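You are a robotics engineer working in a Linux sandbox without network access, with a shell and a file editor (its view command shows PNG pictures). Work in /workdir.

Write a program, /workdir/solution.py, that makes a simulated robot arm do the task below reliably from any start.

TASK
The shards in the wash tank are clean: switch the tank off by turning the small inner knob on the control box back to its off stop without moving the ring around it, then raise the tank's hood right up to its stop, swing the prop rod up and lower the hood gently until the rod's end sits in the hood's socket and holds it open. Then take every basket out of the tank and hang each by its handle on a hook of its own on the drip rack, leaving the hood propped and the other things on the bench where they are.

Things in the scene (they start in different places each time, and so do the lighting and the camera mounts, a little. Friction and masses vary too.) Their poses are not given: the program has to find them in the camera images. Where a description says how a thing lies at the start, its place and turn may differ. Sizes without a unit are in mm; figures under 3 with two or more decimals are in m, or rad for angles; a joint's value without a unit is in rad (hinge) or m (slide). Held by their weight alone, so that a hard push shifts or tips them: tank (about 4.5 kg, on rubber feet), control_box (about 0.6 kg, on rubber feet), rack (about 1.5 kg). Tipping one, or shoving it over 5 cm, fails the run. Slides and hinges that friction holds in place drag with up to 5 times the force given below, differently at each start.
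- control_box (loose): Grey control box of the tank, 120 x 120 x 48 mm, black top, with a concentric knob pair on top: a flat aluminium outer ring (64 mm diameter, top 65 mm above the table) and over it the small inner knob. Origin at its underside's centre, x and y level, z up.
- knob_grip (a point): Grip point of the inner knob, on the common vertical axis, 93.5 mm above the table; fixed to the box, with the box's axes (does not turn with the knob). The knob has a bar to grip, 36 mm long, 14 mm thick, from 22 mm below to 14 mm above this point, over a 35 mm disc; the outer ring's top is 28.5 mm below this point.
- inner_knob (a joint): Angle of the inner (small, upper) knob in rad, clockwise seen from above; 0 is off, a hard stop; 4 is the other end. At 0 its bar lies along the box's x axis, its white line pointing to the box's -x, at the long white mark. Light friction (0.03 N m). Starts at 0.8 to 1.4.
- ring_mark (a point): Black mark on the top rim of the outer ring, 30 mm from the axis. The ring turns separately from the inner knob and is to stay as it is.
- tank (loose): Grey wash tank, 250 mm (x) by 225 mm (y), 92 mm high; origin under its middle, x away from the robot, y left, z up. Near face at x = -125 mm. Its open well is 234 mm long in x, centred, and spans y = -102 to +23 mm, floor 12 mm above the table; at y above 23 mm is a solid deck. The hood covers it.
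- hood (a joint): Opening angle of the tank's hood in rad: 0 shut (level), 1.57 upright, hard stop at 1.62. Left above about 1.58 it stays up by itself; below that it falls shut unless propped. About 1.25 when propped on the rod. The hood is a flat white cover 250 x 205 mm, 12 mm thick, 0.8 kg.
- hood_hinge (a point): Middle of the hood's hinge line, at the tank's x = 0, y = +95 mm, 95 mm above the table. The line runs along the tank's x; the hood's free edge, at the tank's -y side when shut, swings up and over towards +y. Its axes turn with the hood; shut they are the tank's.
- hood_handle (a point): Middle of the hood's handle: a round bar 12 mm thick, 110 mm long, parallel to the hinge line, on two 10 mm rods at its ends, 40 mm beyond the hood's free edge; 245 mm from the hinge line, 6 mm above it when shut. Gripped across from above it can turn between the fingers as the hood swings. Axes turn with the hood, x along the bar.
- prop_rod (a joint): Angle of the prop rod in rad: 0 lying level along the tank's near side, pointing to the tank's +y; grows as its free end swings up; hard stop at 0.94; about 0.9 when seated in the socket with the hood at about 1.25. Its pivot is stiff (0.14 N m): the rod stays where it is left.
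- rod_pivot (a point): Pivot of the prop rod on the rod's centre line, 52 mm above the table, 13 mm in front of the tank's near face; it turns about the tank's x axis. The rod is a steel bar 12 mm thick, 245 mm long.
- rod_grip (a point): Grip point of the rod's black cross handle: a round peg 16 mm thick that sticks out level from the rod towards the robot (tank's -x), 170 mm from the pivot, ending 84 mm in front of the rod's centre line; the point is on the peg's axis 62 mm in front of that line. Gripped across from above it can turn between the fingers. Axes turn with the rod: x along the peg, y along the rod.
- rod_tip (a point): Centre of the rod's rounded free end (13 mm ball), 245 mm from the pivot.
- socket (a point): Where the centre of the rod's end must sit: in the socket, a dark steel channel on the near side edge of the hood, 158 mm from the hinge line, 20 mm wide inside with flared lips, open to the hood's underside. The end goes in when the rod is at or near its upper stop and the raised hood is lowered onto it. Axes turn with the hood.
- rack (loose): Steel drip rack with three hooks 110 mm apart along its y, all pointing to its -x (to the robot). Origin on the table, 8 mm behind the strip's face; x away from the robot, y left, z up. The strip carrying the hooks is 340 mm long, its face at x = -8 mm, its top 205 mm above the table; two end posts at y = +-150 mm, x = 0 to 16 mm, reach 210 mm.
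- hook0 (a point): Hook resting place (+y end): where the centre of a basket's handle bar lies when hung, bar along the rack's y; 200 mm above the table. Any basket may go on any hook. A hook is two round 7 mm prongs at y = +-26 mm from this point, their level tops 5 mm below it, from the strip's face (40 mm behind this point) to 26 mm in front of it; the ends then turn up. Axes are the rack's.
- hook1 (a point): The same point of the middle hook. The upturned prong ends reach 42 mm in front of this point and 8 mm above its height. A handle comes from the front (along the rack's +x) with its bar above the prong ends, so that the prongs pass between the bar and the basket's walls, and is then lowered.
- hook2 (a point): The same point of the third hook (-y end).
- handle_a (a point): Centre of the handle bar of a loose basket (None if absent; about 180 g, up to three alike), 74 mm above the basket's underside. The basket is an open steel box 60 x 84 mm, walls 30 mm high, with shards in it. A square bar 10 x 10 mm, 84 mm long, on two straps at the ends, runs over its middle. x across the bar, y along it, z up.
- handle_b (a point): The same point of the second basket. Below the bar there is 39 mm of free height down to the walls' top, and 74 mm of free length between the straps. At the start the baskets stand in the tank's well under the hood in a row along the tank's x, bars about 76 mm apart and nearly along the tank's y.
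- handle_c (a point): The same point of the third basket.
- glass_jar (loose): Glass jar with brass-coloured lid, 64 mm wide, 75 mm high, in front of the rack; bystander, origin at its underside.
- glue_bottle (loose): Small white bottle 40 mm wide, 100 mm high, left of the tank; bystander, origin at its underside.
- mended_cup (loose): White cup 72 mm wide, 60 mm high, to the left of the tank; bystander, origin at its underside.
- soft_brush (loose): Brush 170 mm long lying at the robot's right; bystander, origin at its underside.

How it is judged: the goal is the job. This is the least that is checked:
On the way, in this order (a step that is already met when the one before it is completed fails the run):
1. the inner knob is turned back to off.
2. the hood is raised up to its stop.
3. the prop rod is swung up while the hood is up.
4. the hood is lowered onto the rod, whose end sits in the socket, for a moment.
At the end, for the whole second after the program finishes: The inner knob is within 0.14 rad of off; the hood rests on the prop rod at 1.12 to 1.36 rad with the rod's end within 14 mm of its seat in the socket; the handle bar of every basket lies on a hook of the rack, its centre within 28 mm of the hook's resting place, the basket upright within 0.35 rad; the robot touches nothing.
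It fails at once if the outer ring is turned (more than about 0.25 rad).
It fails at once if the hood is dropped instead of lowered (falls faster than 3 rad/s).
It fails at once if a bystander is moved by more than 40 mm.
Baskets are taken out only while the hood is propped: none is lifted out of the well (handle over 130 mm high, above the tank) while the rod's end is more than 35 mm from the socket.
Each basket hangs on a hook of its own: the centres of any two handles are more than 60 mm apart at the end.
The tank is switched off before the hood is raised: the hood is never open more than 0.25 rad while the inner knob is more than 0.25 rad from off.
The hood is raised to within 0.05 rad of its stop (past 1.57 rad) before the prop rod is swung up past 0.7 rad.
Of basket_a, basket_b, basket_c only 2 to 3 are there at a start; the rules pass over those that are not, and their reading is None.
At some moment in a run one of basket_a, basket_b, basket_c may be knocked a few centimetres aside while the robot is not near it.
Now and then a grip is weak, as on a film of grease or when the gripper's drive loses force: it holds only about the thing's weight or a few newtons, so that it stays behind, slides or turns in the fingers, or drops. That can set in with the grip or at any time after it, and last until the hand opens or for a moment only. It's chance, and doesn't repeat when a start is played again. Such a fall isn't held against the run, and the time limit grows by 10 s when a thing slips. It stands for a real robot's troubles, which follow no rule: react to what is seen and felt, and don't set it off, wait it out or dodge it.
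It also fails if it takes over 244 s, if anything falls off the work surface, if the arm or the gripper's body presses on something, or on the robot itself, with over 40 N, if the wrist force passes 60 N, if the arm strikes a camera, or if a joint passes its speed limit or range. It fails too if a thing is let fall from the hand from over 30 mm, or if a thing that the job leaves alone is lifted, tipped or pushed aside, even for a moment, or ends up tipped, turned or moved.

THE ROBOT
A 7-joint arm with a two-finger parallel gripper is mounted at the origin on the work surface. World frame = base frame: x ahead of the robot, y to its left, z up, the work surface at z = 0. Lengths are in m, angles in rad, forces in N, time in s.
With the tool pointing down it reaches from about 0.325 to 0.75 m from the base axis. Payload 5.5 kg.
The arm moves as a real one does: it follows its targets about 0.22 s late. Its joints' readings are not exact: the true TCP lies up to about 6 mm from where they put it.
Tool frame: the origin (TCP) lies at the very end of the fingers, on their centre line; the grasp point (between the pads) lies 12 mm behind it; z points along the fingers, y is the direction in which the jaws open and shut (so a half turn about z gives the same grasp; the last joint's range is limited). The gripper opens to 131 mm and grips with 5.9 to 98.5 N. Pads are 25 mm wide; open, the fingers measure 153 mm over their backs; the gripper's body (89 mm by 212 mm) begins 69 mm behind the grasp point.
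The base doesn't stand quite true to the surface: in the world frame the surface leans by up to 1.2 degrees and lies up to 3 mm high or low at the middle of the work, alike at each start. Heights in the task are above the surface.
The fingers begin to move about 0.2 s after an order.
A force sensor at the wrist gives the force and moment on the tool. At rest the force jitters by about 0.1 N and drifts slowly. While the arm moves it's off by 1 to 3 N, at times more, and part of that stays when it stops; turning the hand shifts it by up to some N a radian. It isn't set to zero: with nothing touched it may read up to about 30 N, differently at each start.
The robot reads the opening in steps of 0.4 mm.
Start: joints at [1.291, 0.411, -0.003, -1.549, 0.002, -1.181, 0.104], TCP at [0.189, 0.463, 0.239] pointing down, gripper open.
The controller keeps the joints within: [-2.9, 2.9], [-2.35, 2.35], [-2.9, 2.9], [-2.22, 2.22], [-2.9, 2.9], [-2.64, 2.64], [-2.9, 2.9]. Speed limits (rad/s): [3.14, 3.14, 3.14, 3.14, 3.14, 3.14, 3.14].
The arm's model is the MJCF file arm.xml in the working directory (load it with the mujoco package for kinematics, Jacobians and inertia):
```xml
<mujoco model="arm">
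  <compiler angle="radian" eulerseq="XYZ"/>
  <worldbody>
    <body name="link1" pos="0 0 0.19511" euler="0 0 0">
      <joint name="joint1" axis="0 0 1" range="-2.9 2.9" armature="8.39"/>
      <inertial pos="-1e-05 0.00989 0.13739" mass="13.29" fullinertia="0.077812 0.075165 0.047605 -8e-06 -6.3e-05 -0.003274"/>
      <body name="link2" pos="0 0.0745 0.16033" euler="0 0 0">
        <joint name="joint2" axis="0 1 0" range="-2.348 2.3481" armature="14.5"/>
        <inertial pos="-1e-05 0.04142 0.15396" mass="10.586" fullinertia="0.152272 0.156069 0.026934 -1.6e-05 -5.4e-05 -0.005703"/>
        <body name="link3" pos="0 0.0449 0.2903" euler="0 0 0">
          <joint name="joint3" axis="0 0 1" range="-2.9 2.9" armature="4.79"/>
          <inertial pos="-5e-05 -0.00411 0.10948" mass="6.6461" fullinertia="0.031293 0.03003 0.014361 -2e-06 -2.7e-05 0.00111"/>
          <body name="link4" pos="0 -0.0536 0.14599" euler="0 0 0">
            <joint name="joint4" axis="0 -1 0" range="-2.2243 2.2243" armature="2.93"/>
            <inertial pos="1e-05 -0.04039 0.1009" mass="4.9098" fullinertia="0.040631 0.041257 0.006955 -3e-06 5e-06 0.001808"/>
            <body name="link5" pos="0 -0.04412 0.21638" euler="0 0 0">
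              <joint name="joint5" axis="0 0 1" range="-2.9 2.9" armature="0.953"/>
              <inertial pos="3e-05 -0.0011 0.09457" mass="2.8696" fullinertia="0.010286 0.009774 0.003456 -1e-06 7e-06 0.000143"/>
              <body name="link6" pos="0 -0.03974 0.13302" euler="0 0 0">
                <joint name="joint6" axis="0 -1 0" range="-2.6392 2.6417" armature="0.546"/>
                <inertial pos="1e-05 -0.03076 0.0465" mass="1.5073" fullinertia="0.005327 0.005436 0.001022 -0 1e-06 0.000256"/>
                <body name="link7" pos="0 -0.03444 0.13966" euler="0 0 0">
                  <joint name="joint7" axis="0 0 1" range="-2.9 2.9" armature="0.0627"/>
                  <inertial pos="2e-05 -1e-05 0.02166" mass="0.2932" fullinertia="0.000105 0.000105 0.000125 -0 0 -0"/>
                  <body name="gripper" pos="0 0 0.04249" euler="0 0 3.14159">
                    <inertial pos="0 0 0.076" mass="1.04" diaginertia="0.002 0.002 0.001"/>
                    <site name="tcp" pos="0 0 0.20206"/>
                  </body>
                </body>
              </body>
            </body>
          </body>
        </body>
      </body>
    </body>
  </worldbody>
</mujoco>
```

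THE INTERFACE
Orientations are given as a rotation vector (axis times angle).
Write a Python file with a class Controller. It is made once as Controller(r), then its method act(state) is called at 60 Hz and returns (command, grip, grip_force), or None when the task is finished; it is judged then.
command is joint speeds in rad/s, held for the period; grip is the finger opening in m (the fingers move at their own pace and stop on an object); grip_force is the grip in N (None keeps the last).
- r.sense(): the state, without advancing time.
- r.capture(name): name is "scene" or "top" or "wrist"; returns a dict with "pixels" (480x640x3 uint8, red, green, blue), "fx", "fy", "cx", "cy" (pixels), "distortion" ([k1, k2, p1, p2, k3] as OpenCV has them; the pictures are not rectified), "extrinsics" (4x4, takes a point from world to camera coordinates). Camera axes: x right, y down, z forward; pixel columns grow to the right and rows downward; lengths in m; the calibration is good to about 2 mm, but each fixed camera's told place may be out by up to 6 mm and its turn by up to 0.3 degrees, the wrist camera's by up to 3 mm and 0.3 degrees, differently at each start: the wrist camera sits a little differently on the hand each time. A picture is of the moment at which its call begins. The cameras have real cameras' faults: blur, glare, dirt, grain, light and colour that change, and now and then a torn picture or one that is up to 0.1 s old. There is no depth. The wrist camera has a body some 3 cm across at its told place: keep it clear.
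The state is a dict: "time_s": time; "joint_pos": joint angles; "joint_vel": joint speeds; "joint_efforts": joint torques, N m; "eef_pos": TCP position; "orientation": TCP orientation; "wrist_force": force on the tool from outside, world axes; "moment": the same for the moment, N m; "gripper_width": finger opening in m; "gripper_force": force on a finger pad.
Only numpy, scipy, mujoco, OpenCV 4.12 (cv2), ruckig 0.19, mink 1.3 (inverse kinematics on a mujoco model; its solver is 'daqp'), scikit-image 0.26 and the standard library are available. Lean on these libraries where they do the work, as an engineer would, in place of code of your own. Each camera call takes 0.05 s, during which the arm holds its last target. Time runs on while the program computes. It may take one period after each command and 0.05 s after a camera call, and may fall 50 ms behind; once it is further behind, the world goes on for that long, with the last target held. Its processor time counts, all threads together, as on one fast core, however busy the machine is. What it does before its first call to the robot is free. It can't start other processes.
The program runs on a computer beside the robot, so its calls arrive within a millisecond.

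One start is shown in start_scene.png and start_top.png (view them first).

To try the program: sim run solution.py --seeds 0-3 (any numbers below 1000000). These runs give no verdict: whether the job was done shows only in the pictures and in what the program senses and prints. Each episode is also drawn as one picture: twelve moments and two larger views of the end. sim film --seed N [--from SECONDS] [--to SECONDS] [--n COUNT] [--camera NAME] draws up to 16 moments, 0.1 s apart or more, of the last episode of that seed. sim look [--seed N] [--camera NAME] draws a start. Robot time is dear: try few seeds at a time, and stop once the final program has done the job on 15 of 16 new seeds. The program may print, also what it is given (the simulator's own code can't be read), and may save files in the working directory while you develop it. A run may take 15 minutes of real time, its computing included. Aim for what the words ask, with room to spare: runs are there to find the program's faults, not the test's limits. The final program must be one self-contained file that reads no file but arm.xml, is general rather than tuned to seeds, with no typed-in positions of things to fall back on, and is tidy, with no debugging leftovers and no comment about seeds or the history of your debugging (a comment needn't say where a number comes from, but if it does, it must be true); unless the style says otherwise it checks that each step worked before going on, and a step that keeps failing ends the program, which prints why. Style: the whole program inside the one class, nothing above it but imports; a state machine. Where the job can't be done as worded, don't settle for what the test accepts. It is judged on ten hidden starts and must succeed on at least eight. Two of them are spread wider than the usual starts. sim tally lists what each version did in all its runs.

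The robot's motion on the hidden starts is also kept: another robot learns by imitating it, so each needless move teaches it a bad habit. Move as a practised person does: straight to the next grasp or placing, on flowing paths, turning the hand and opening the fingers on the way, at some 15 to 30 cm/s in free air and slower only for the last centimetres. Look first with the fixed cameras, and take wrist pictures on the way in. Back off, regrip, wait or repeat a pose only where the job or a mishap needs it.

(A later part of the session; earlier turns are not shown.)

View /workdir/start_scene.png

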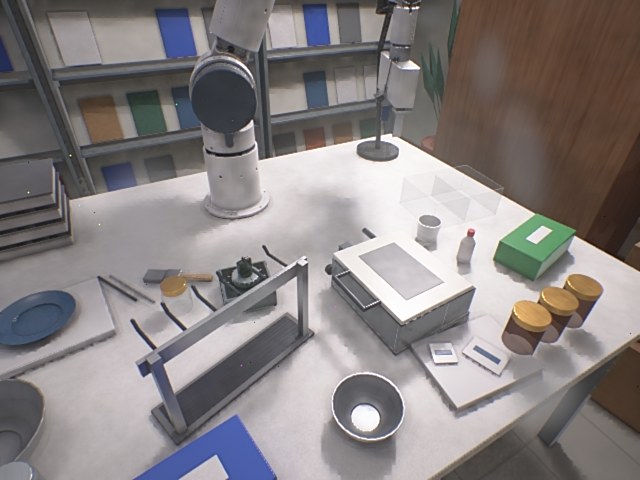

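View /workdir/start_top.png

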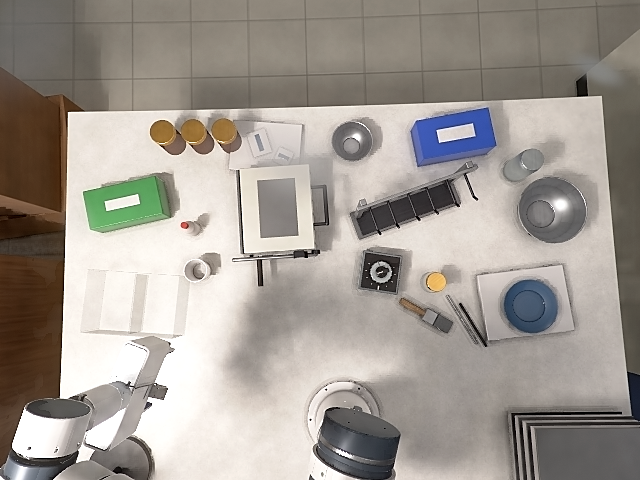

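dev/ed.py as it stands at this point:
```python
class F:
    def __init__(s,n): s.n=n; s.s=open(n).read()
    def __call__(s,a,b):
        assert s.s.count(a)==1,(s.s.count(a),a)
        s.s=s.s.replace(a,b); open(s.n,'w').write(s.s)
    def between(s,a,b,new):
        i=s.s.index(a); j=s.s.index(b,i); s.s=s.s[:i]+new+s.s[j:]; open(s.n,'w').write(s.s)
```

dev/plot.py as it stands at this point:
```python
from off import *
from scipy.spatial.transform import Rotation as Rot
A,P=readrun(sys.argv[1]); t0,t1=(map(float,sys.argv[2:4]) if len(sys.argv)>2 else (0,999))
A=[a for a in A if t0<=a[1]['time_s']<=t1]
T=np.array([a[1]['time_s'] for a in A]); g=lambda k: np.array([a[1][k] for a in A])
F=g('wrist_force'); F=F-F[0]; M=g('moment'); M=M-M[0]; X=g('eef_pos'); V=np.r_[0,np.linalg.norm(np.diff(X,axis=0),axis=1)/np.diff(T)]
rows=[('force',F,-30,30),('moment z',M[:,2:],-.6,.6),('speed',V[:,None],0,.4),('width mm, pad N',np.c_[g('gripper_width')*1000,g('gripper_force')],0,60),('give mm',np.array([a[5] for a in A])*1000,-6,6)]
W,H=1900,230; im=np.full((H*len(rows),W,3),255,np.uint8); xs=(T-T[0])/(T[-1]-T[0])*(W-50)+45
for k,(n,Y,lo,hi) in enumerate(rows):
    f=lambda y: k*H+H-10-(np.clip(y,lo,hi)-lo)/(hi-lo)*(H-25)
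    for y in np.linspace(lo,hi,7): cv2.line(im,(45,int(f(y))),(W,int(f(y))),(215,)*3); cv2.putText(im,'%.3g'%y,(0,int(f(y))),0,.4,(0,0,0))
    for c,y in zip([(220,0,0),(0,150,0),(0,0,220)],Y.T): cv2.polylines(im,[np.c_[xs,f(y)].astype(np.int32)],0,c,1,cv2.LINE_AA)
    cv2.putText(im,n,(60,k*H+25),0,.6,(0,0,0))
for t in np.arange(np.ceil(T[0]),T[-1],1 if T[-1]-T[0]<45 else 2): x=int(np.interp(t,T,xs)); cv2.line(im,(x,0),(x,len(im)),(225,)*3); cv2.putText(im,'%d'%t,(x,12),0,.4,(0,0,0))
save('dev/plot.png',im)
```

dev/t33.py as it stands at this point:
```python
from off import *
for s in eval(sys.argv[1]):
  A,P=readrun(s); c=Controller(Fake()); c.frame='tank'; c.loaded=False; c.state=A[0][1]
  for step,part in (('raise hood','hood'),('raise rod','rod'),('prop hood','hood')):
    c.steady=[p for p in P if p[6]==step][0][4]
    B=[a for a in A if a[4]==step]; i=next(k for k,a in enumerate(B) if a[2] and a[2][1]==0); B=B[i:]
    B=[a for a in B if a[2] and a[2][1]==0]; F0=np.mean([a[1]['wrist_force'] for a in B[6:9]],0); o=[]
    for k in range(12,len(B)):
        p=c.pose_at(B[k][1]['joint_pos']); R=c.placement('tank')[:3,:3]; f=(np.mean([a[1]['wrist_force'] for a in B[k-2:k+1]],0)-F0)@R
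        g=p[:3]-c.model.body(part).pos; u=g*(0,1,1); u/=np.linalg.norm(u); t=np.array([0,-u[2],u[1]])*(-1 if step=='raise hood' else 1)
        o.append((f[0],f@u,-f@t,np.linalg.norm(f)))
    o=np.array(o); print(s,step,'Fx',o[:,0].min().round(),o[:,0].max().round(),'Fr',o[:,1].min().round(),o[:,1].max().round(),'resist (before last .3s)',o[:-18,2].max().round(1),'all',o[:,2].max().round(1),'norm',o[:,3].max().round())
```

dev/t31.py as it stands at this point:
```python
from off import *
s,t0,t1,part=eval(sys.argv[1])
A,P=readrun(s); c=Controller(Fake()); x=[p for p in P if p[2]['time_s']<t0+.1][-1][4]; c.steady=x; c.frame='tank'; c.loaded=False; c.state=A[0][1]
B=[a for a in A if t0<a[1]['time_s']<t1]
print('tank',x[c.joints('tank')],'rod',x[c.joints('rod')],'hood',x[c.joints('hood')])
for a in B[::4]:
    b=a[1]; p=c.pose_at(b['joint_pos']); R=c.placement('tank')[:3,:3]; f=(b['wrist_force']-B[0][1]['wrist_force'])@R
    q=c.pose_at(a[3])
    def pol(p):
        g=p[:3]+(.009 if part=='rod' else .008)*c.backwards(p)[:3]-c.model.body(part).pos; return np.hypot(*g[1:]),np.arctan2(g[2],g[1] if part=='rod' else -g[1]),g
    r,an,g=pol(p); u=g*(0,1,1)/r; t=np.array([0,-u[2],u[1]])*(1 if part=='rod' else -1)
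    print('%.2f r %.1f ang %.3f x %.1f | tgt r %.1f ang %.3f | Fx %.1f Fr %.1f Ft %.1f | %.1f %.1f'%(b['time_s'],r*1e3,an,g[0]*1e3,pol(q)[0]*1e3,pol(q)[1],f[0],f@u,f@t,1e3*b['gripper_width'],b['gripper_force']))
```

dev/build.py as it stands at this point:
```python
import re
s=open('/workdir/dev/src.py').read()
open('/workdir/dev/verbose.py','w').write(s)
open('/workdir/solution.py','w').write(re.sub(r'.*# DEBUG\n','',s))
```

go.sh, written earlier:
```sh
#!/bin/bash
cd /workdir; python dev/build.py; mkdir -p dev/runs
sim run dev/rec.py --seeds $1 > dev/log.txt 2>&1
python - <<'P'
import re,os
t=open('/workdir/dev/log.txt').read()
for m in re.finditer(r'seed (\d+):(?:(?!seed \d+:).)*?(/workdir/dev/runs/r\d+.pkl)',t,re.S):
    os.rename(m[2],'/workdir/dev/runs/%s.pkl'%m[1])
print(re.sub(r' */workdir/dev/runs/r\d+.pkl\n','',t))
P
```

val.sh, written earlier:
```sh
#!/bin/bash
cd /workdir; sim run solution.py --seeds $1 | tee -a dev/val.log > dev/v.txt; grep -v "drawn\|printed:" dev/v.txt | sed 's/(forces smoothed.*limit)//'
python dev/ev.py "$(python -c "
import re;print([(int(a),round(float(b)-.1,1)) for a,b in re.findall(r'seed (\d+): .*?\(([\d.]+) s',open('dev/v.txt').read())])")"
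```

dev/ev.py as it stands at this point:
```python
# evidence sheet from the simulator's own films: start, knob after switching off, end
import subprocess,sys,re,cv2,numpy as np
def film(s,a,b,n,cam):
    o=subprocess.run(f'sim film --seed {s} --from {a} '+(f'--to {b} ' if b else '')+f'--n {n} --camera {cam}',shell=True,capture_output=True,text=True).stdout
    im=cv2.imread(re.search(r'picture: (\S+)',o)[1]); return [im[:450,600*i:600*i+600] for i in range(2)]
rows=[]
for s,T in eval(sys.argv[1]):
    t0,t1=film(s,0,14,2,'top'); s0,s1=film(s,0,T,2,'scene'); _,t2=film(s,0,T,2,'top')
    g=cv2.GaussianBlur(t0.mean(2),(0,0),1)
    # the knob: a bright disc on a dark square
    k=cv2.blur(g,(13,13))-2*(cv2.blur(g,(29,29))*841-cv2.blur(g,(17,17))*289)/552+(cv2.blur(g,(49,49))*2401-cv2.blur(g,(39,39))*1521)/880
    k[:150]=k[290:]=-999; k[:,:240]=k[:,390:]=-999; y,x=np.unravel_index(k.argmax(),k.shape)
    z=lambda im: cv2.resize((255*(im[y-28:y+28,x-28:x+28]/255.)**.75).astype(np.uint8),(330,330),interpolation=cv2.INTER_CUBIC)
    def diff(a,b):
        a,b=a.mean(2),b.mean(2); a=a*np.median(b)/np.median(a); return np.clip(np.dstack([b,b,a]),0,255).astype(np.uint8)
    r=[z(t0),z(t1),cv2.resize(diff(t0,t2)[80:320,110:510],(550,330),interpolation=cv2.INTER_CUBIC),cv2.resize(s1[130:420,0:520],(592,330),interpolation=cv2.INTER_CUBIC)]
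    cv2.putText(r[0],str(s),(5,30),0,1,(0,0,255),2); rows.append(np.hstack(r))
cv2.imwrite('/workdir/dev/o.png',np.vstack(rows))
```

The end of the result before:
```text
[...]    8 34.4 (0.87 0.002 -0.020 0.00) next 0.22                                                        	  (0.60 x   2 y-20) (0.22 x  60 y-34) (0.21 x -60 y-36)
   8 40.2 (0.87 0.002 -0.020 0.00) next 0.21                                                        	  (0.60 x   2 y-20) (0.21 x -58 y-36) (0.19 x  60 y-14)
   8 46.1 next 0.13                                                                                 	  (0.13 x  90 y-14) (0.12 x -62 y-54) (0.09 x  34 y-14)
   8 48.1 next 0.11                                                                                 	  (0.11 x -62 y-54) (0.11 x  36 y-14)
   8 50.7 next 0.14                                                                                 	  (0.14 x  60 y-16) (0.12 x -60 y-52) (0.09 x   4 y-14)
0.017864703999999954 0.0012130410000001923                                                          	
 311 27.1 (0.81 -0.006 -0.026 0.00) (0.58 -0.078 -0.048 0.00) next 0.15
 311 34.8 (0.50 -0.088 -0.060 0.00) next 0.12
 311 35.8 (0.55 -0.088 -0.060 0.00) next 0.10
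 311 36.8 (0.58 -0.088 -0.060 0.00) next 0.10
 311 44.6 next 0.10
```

```bash
cd /workdir/dev && python - <<'E'
from ed import F
f=F('src.py')
f('''        """Draw the hand back, and look whether every basket still hangs."""''','''        """Draw the hand back, and look whether the well is empty and every basket still hangs."""''')
f('''        self.glance(["scene"], ["rack"])
        for hook, name in self.hung.items():
''','''        self.glance(self.FIXED, ["rack"])
        if self.find_in_well(self.unhung()):
            return self.failed("a basket is still in the well", "find")
        for hook, name in self.hung.items():
''')
f('''        names = [name for name in self.BASKETS if name not in self.hung.values()]
''','''        names = self.unhung()
''')
f('''    def find(self):''','''    def unhung(self):
        """Names for baskets that are not on a hook."""
        return [name for name in self.BASKETS if name not in self.hung.values()]

    def find(self):''')
E
./go.sh 309,311; python plot.py 309 3 26
```

View /workdir/dev/plot.png

```text
seed 309: ran (45.24 s, 1.29 s of it while the program computed)
  peaks (forces smoothed over 0.04 s; joint_speed as a share of its limit): {'wrist_N': 22.53, 'joint_speed': 0.77}
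  printed:
    [-0.004  0.007  0.095 -0.99   0.    -0.1  ]
    [0.0 switch off] knob stop 0.019 0.0 0.74 [-0.004 -0.001  0.051]
    [ 0.029 -0.152  0.093  0.25  -0.2    0.15 ]
    [7.1 raise hood] hood stop 1.622
    [14.1 raise rod] rod stop 0.922 1.62
    [19.6 prop hood] prop stop
    [24.6 find] propped 1.235 0.920
    (0.88 0.000 -0.046 0.00) (0.47 0.078 -0.044 0.00) next 0.17
    [-0.    -0.001 -0.003 -1.571  0.     0.1  ]
    [24.6 pick] [28.2 hang] hang (0, 3.141592653589793) stop [-0.048  0.109  0.199  3.14   0.002 -0.   ] [-0.    -0.002  0.002  0.     0.     0.113]
    hangs 0 0.82
    [32.4 find] propped 1.236 0.920
    (0.96 0.000 -0.046 0.00) next 0.19
    [-0.    -0.    -0.003 -1.571  0.     0.05 ]
    [32.5 pick] 34.0 s, pick: the basket was moved
    [34.0 find] propped 1.238 0.919
    (0.60 -0.028 -0.020 -0.06) next 0.24
    [ 0.    -0.004 -0.002  1.571  0.    -0.65 ]
    [34.0 pick] [37.9 hang] hang (1, 0) stop [-0.048  0.     0.2    0.     0.001 -0.002] [-0.     0.005 -0.001  0.     0.    -0.66 ]
    hangs 1 0.94
    [42.4 find] propped 1.237 0.920
    next 0.17
    [42.5 check] next 0.15
    hangs 0 0.69
    hangs 1 0.9
    [43.4 done] The job is done.
seed 311: ran (41.62 s, 1.12 s of it while the program computed)
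  peaks (forces smoothed over 0.04 s; joint_speed as a share of its limit): {'wrist_N': 13.06, 'joint_speed': 0.39}
  printed:
    [ 0.    -0.     0.095 -0.9    0.    -0.   ]
    [0.0 switch off] knob stop 0.003 0.0 0.74 [ 0.     0.001 -0.001]
    [ 0.001 -0.15   0.093  0.     0.    -0.1  ]
    [6.3 raise hood] hood stop 1.628
    [12.5 raise rod] rod stop 0.901 1.623
    [17.9 prop hood] prop stop
    [22.9 find] propped 1.236 0.911
    (0.83 -0.006 -0.026 0.00) (0.60 -0.070 -0.038 0.36) next 0.17
    [-0.    -0.002 -0.003 -1.571  0.     0.25 ]
    [22.9 pick] [26.3 hang] hang (0, 3.141592653589793) stop [-0.046  0.109  0.201  3.14   0.001  0.003] [-0.    -0.     0.003  0.     0.     0.277]
    hangs 0 0.94
    [30.6 find] propped 1.228 0.915
    (0.89 0.010 -0.028 0.24) next 0.13
    [-0.    -0.002 -0.003 -1.571  0.     0.3  ]
    [30.7 pick] [34.2 hang] hang (1, 3.141592653589793) stop [-0.047 -0.001  0.199  3.141  0.001  0.002] [ 0.    -0.006  0.     0.     0.     0.293]
    hangs 1 0.82
    [38.8 find] propped 1.235 0.912
    next 0.12
    [38.9 check] next 0.10
    hangs 0 0.47
    hangs 1 0.79
    [39.8 done] The job is done.
seed 309 drawn, picture: /workdir/pics/film_118_309.png
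seed 311 drawn, picture: /workdir/pics/film_118_311.png
2 run
```

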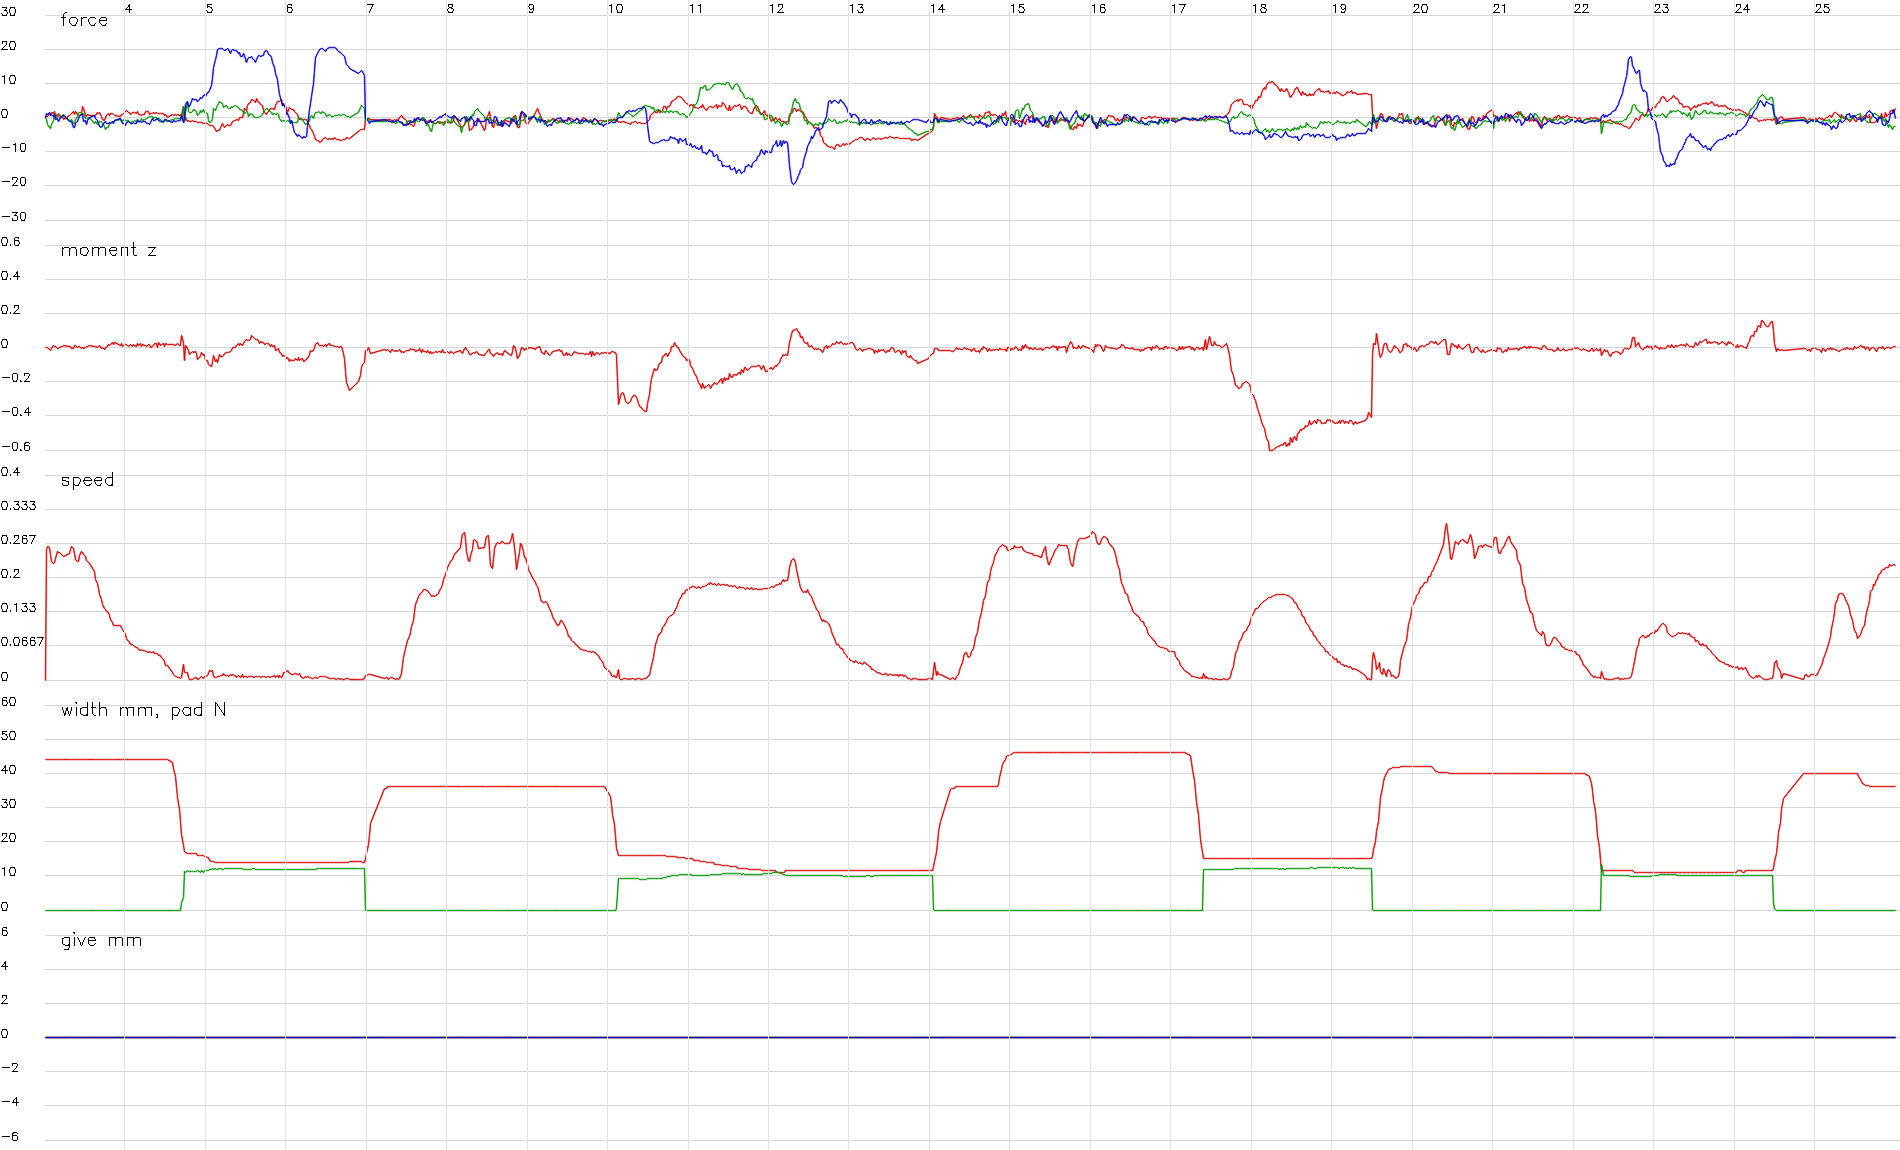

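```bash
cd /workdir/dev && python t33.py "[309,311,104]"; python t31.py "309,9.9,14.0,'hood'" | awk 'NR%2==1'
```

```text
309 raise hood Fx -8.0 7.0 Fr -18.0 7.0 resist (before last .3s) 5.4 all 5.4 norm 19.0
309 raise rod Fx -1.0 11.0 Fr -5.0 2.0 resist (before last .3s) 4.9 all 4.9 norm 12.0
309 prop hood Fx -2.0 7.0 Fr -13.0 19.0 resist (before last .3s) 3.5 all 4.9 norm 19.0
311 raise hood Fx -1.0 12.0 Fr -5.0 11.0 resist (before last .3s) 5.7 all 5.7 norm 14.0
311 raise rod Fx -1.0 13.0 Fr -1.0 8.0 resist (before last .3s) 6.3 all 6.3 norm 14.0
311 prop hood Fx -1.0 6.0 Fr -1.0 3.0 resist (before last .3s) 2.5 all 5.1 norm 7.0
104 raise hood Fx -1.0 13.0 Fr -3.0 16.0 resist (before last .3s) 5.0 all 5.0 norm 18.0
104 raise rod Fx -0.0 13.0 Fr -5.0 13.0 resist (before last .3s) 4.9 all 4.9 norm 14.0
104 prop hood Fx -7.0 9.0 Fr -16.0 21.0 resist (before last .3s) 1.7 all 3.9 norm 22.0
tank [ 0.5826  0.1573 -0.019 ] rod [0.] hood [0.]
10.03 r 245.5 ang 0.029 x 29.9 | tgt r 245.1 ang 0.024 | Fx -0.0 Fr -1.3 Ft 0.6 | 33.3 0.0
10.17 r 245.2 ang 0.026 x 30.0 | tgt r 245.1 ang 0.024 | Fx -0.7 Fr -2.0 Ft 2.1 | 16.1 9.1
10.30 r 245.3 ang 0.026 x 30.0 | tgt r 245.0 ang 0.044 | Fx -0.7 Fr -2.4 Ft 3.8 | 16.1 9.1
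10.43 r 245.3 ang 0.026 x 30.0 | tgt r 245.0 ang 0.067 | Fx -1.0 Fr -4.2 Ft 4.9 | 16.1 9.1
10.57 r 245.3 ang 0.033 x 29.9 | tgt r 245.0 ang 0.126 | Fx 2.2 Fr -5.0 Ft -5.4 | 16.1 9.1
10.70 r 245.4 ang 0.080 x 29.8 | tgt r 245.0 ang 0.208 | Fx 3.9 Fr -4.2 Ft -4.2 | 16.1 9.5
10.83 r 245.4 ang 0.148 x 29.4 | tgt r 245.2 ang 0.309 | Fx 6.0 Fr -4.4 Ft -3.3 | 15.7 10.1
10.97 r 245.4 ang 0.234 x 29.2 | tgt r 245.5 ang 0.413 | Fx 5.1 Fr -3.6 Ft -3.4 | 14.9 10.3
11.10 r 245.4 ang 0.331 x 29.1 | tgt r 245.7 ang 0.516 | Fx 3.6 Fr -8.0 Ft -4.7 | 14.6 10.2
11.23 r 245.3 ang 0.430 x 28.9 | tgt r 245.9 ang 0.618 | Fx 2.6 Fr -12.7 Ft -3.9 | 13.8 10.2
11.37 r 245.0 ang 0.531 x 28.8 | tgt r 245.9 ang 0.718 | Fx 3.2 Fr -15.0 Ft -1.8 | 13.4 10.5
11.50 r 244.7 ang 0.632 x 28.7 | tgt r 245.6 ang 0.818 | Fx 2.6 Fr -17.2 Ft -2.8 | 13.0 10.7
11.63 r 244.4 ang 0.731 x 28.4 | tgt r 244.8 ang 0.918 | Fx 4.5 Fr -16.8 Ft -2.5 | 12.3 10.6
11.77 r 244.4 ang 0.827 x 28.3 | tgt r 244.1 ang 1.019 | Fx 2.0 Fr -14.0 Ft -2.6 | 11.9 10.5
11.90 r 244.4 ang 0.923 x 28.3 | tgt r 243.8 ang 1.122 | Fx 2.3 Fr -8.1 Ft -2.6 | 11.9 10.5
12.03 r 244.5 ang 1.020 x 28.3 | tgt r 244.1 ang 1.227 | Fx -0.2 Fr -8.3 Ft -2.2 | 11.5 10.8
12.17 r 244.4 ang 1.120 x 28.3 | tgt r 244.0 ang 1.336 | Fx -0.4 Fr -5.4 Ft -3.5 | 11.1 10.6
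12.30 r 245.3 ang 1.233 x 28.2 | tgt r 244.1 ang 1.436 | Fx 2.1 Fr -18.1 Ft -0.8 | 11.5 10.1
12.43 r 245.9 ang 1.341 x 28.1 | tgt r 244.0 ang 1.510 | Fx 2.1 Fr -11.2 Ft 0.1 | 11.5 10.0
12.57 r 246.3 ang 1.430 x 28.2 | tgt r 244.1 ang 1.562 | Fx -2.4 Fr -3.0 Ft -0.9 | 11.5 10.0
12.70 r 246.5 ang 1.498 x 28.4 | tgt r 244.0 ang 1.595 | Fx -6.7 Fr 0.9 Ft 0.1 | 11.5 10.0
12.83 r 246.1 ang 1.551 x 28.6 | tgt r 244.5 ang 1.617 | Fx -7.8 Fr 7.0 Ft 0.9 | 11.5 10.0
12.97 r 245.9 ang 1.584 x 28.5 | tgt r 245.1 ang 1.633 | Fx -6.8 Fr 4.9 Ft 0.4 | 11.5 9.9
13.10 r 246.0 ang 1.604 x 28.4 | tgt r 245.3 ang 1.648 | Fx -5.5 Fr 2.1 Ft -0.1 | 11.5 9.9
13.23 r 246.0 ang 1.622 x 28.5 | tgt r 245.3 ang 1.653 | Fx -5.4 Fr 0.6 Ft 0.3 | 11.5 10.0
13.37 r 246.0 ang 1.632 x 28.5 | tgt r 245.3 ang 1.658 | Fx -5.2 Fr 0.8 Ft 0.0 | 11.5 10.0
13.50 r 246.1 ang 1.638 x 28.5 | tgt r 245.3 ang 1.663 | Fx -4.7 Fr -0.2 Ft -0.0 | 11.5 10.0
13.63 r 246.1 ang 1.644 x 28.5 | tgt r 245.3 ang 1.668 | Fx -5.4 Fr 0.6 Ft -0.2 | 11.5 10.0
13.77 r 246.1 ang 1.646 x 28.5 | tgt r 245.3 ang 1.673 | Fx -5.4 Fr 0.5 Ft -1.8 | 11.5 10.0
```

```bash
cd /workdir/dev && python - <<'E'
from ed import F
f=F('src.py')
f("blend * 0.003) * (0, 0, -1)","blend * 0.005) * (0, 0, -1)")
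f("give = np.clip(give, -0.006, 0.005)","give = np.clip(give, -0.006, 0.007)")
f("loads=(7, 18)","loads=(7, 25)")
E
cd ..; python dev/build.py; awk 'length>120' solution.py | wc -l; cp solution.py dev/sol_v2.py; dev/val.sh 312-315
```

View /workdir/dev/o.png

```text
0
seed 312: ran (52.06 s, 1.11 s of it while the program computed)
  peaks : {'wrist_N': 18.38, 'joint_speed': 0.44}
    35.3 s, hang: the basket slipped from the fingers
    The job is done.
seed 313: ran (41.87 s, 0.85 s of it while the program computed)
  peaks : {'wrist_N': 25.66, 'joint_speed': 0.38}
    The job is done.
seed 314: ran (55.15 s, 1.65 s of it while the program computed)
  peaks : {'wrist_N': 26.34, 'joint_speed': 0.42}
    45.0 s, hang: the basket slipped from the fingers
    The job is done.
seed 315: ran (65.35 s, 2.4 s of it while the program computed)
  peaks : {'wrist_N': 30.95, 'joint_speed': 0.41}
    29.1 s, hang: the basket slipped from the fingers
    48.3 s, hang: the basket slipped from the fingers
    56.5 s, check: a basket is not on its hook
    56.6 s, find: a basket that fell is not seen standing upright
    58.9 s, find: a basket that fell is not seen standing upright
    61.6 s, find: a basket that fell is not seen standing upright
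    63.6 s, find: a basket that fell is not seen standing upright
    Stopped: the job is not done.
4 run
```

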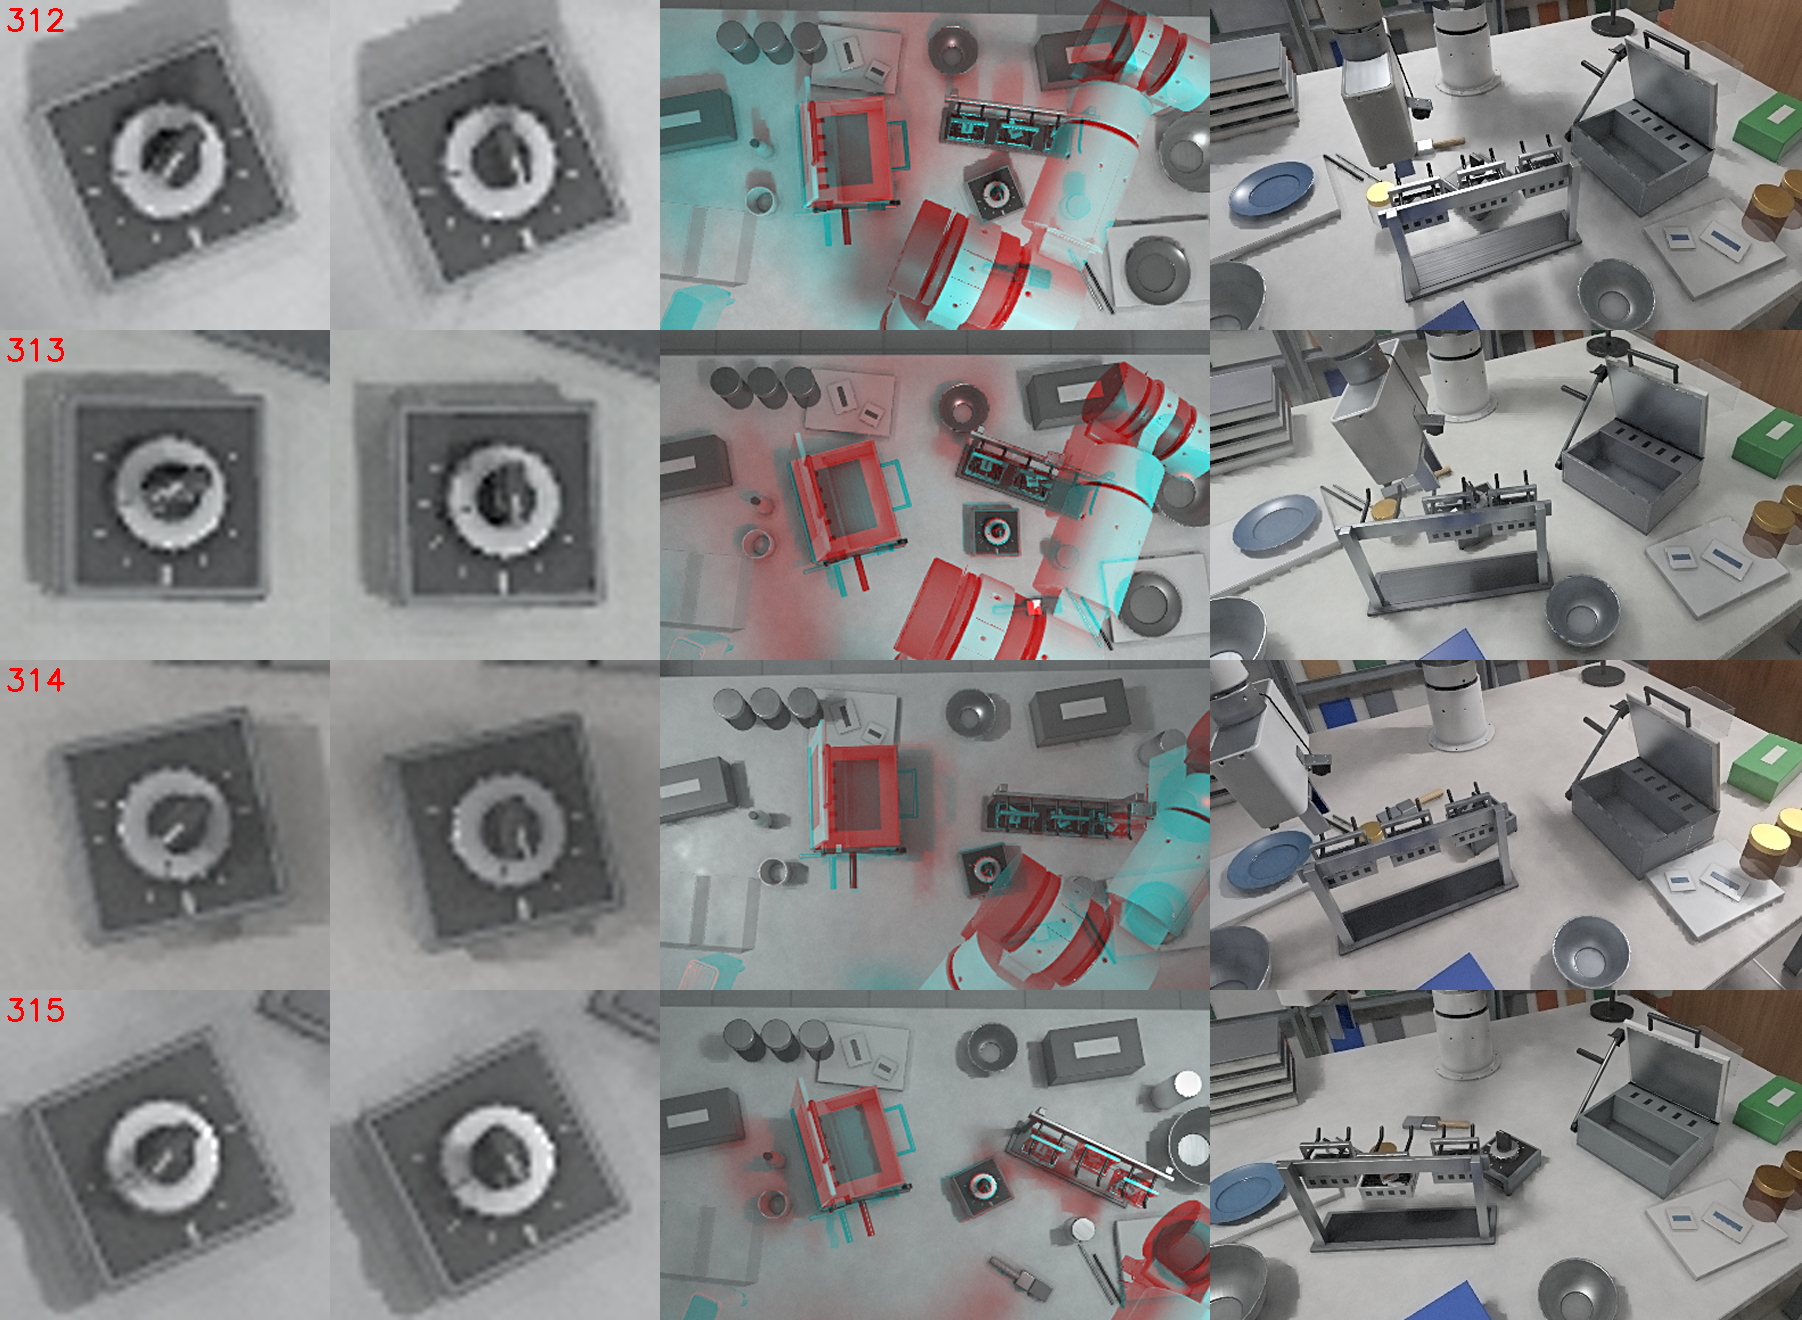

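```bash
cd /workdir; cat > dev/fz.py <<'E'
import subprocess,sys,re,cv2,numpy as np
s,a,b,n,cam,(x0,y0,x1,y1),k=eval(sys.argv[1]); T=np.linspace(a,b,n); ims=[]
for i in range(0,n,2):
    o=subprocess.run(f'sim film --seed {s} --from {T[i]:.2f} --to {T[i+1]:.2f} --n 2 --camera {cam}',shell=True,capture_output=True,text=True).stdout
    im=cv2.imread(re.search(r'picture: (\S+)',o)[1])
    for j in range(2):
        c=cv2.resize(im[y0:y1,600*j+x0:600*j+x1],None,fx=k,fy=k,interpolation=cv2.INTER_CUBIC); cv2.putText(c,'%.1f'%T[i+j],(5,22),0,.7,(0,0,255),2); ims.append(c)
cv2.imwrite('/workdir/dev/o.png',np.vstack([np.hstack(ims[i:i+4]) for i in range(0,n,4)]))
E
python dev/fz.py "315,41.5,45.9,12,'scene',(40,160,280,350),2"
```

View /workdir/dev/o.png

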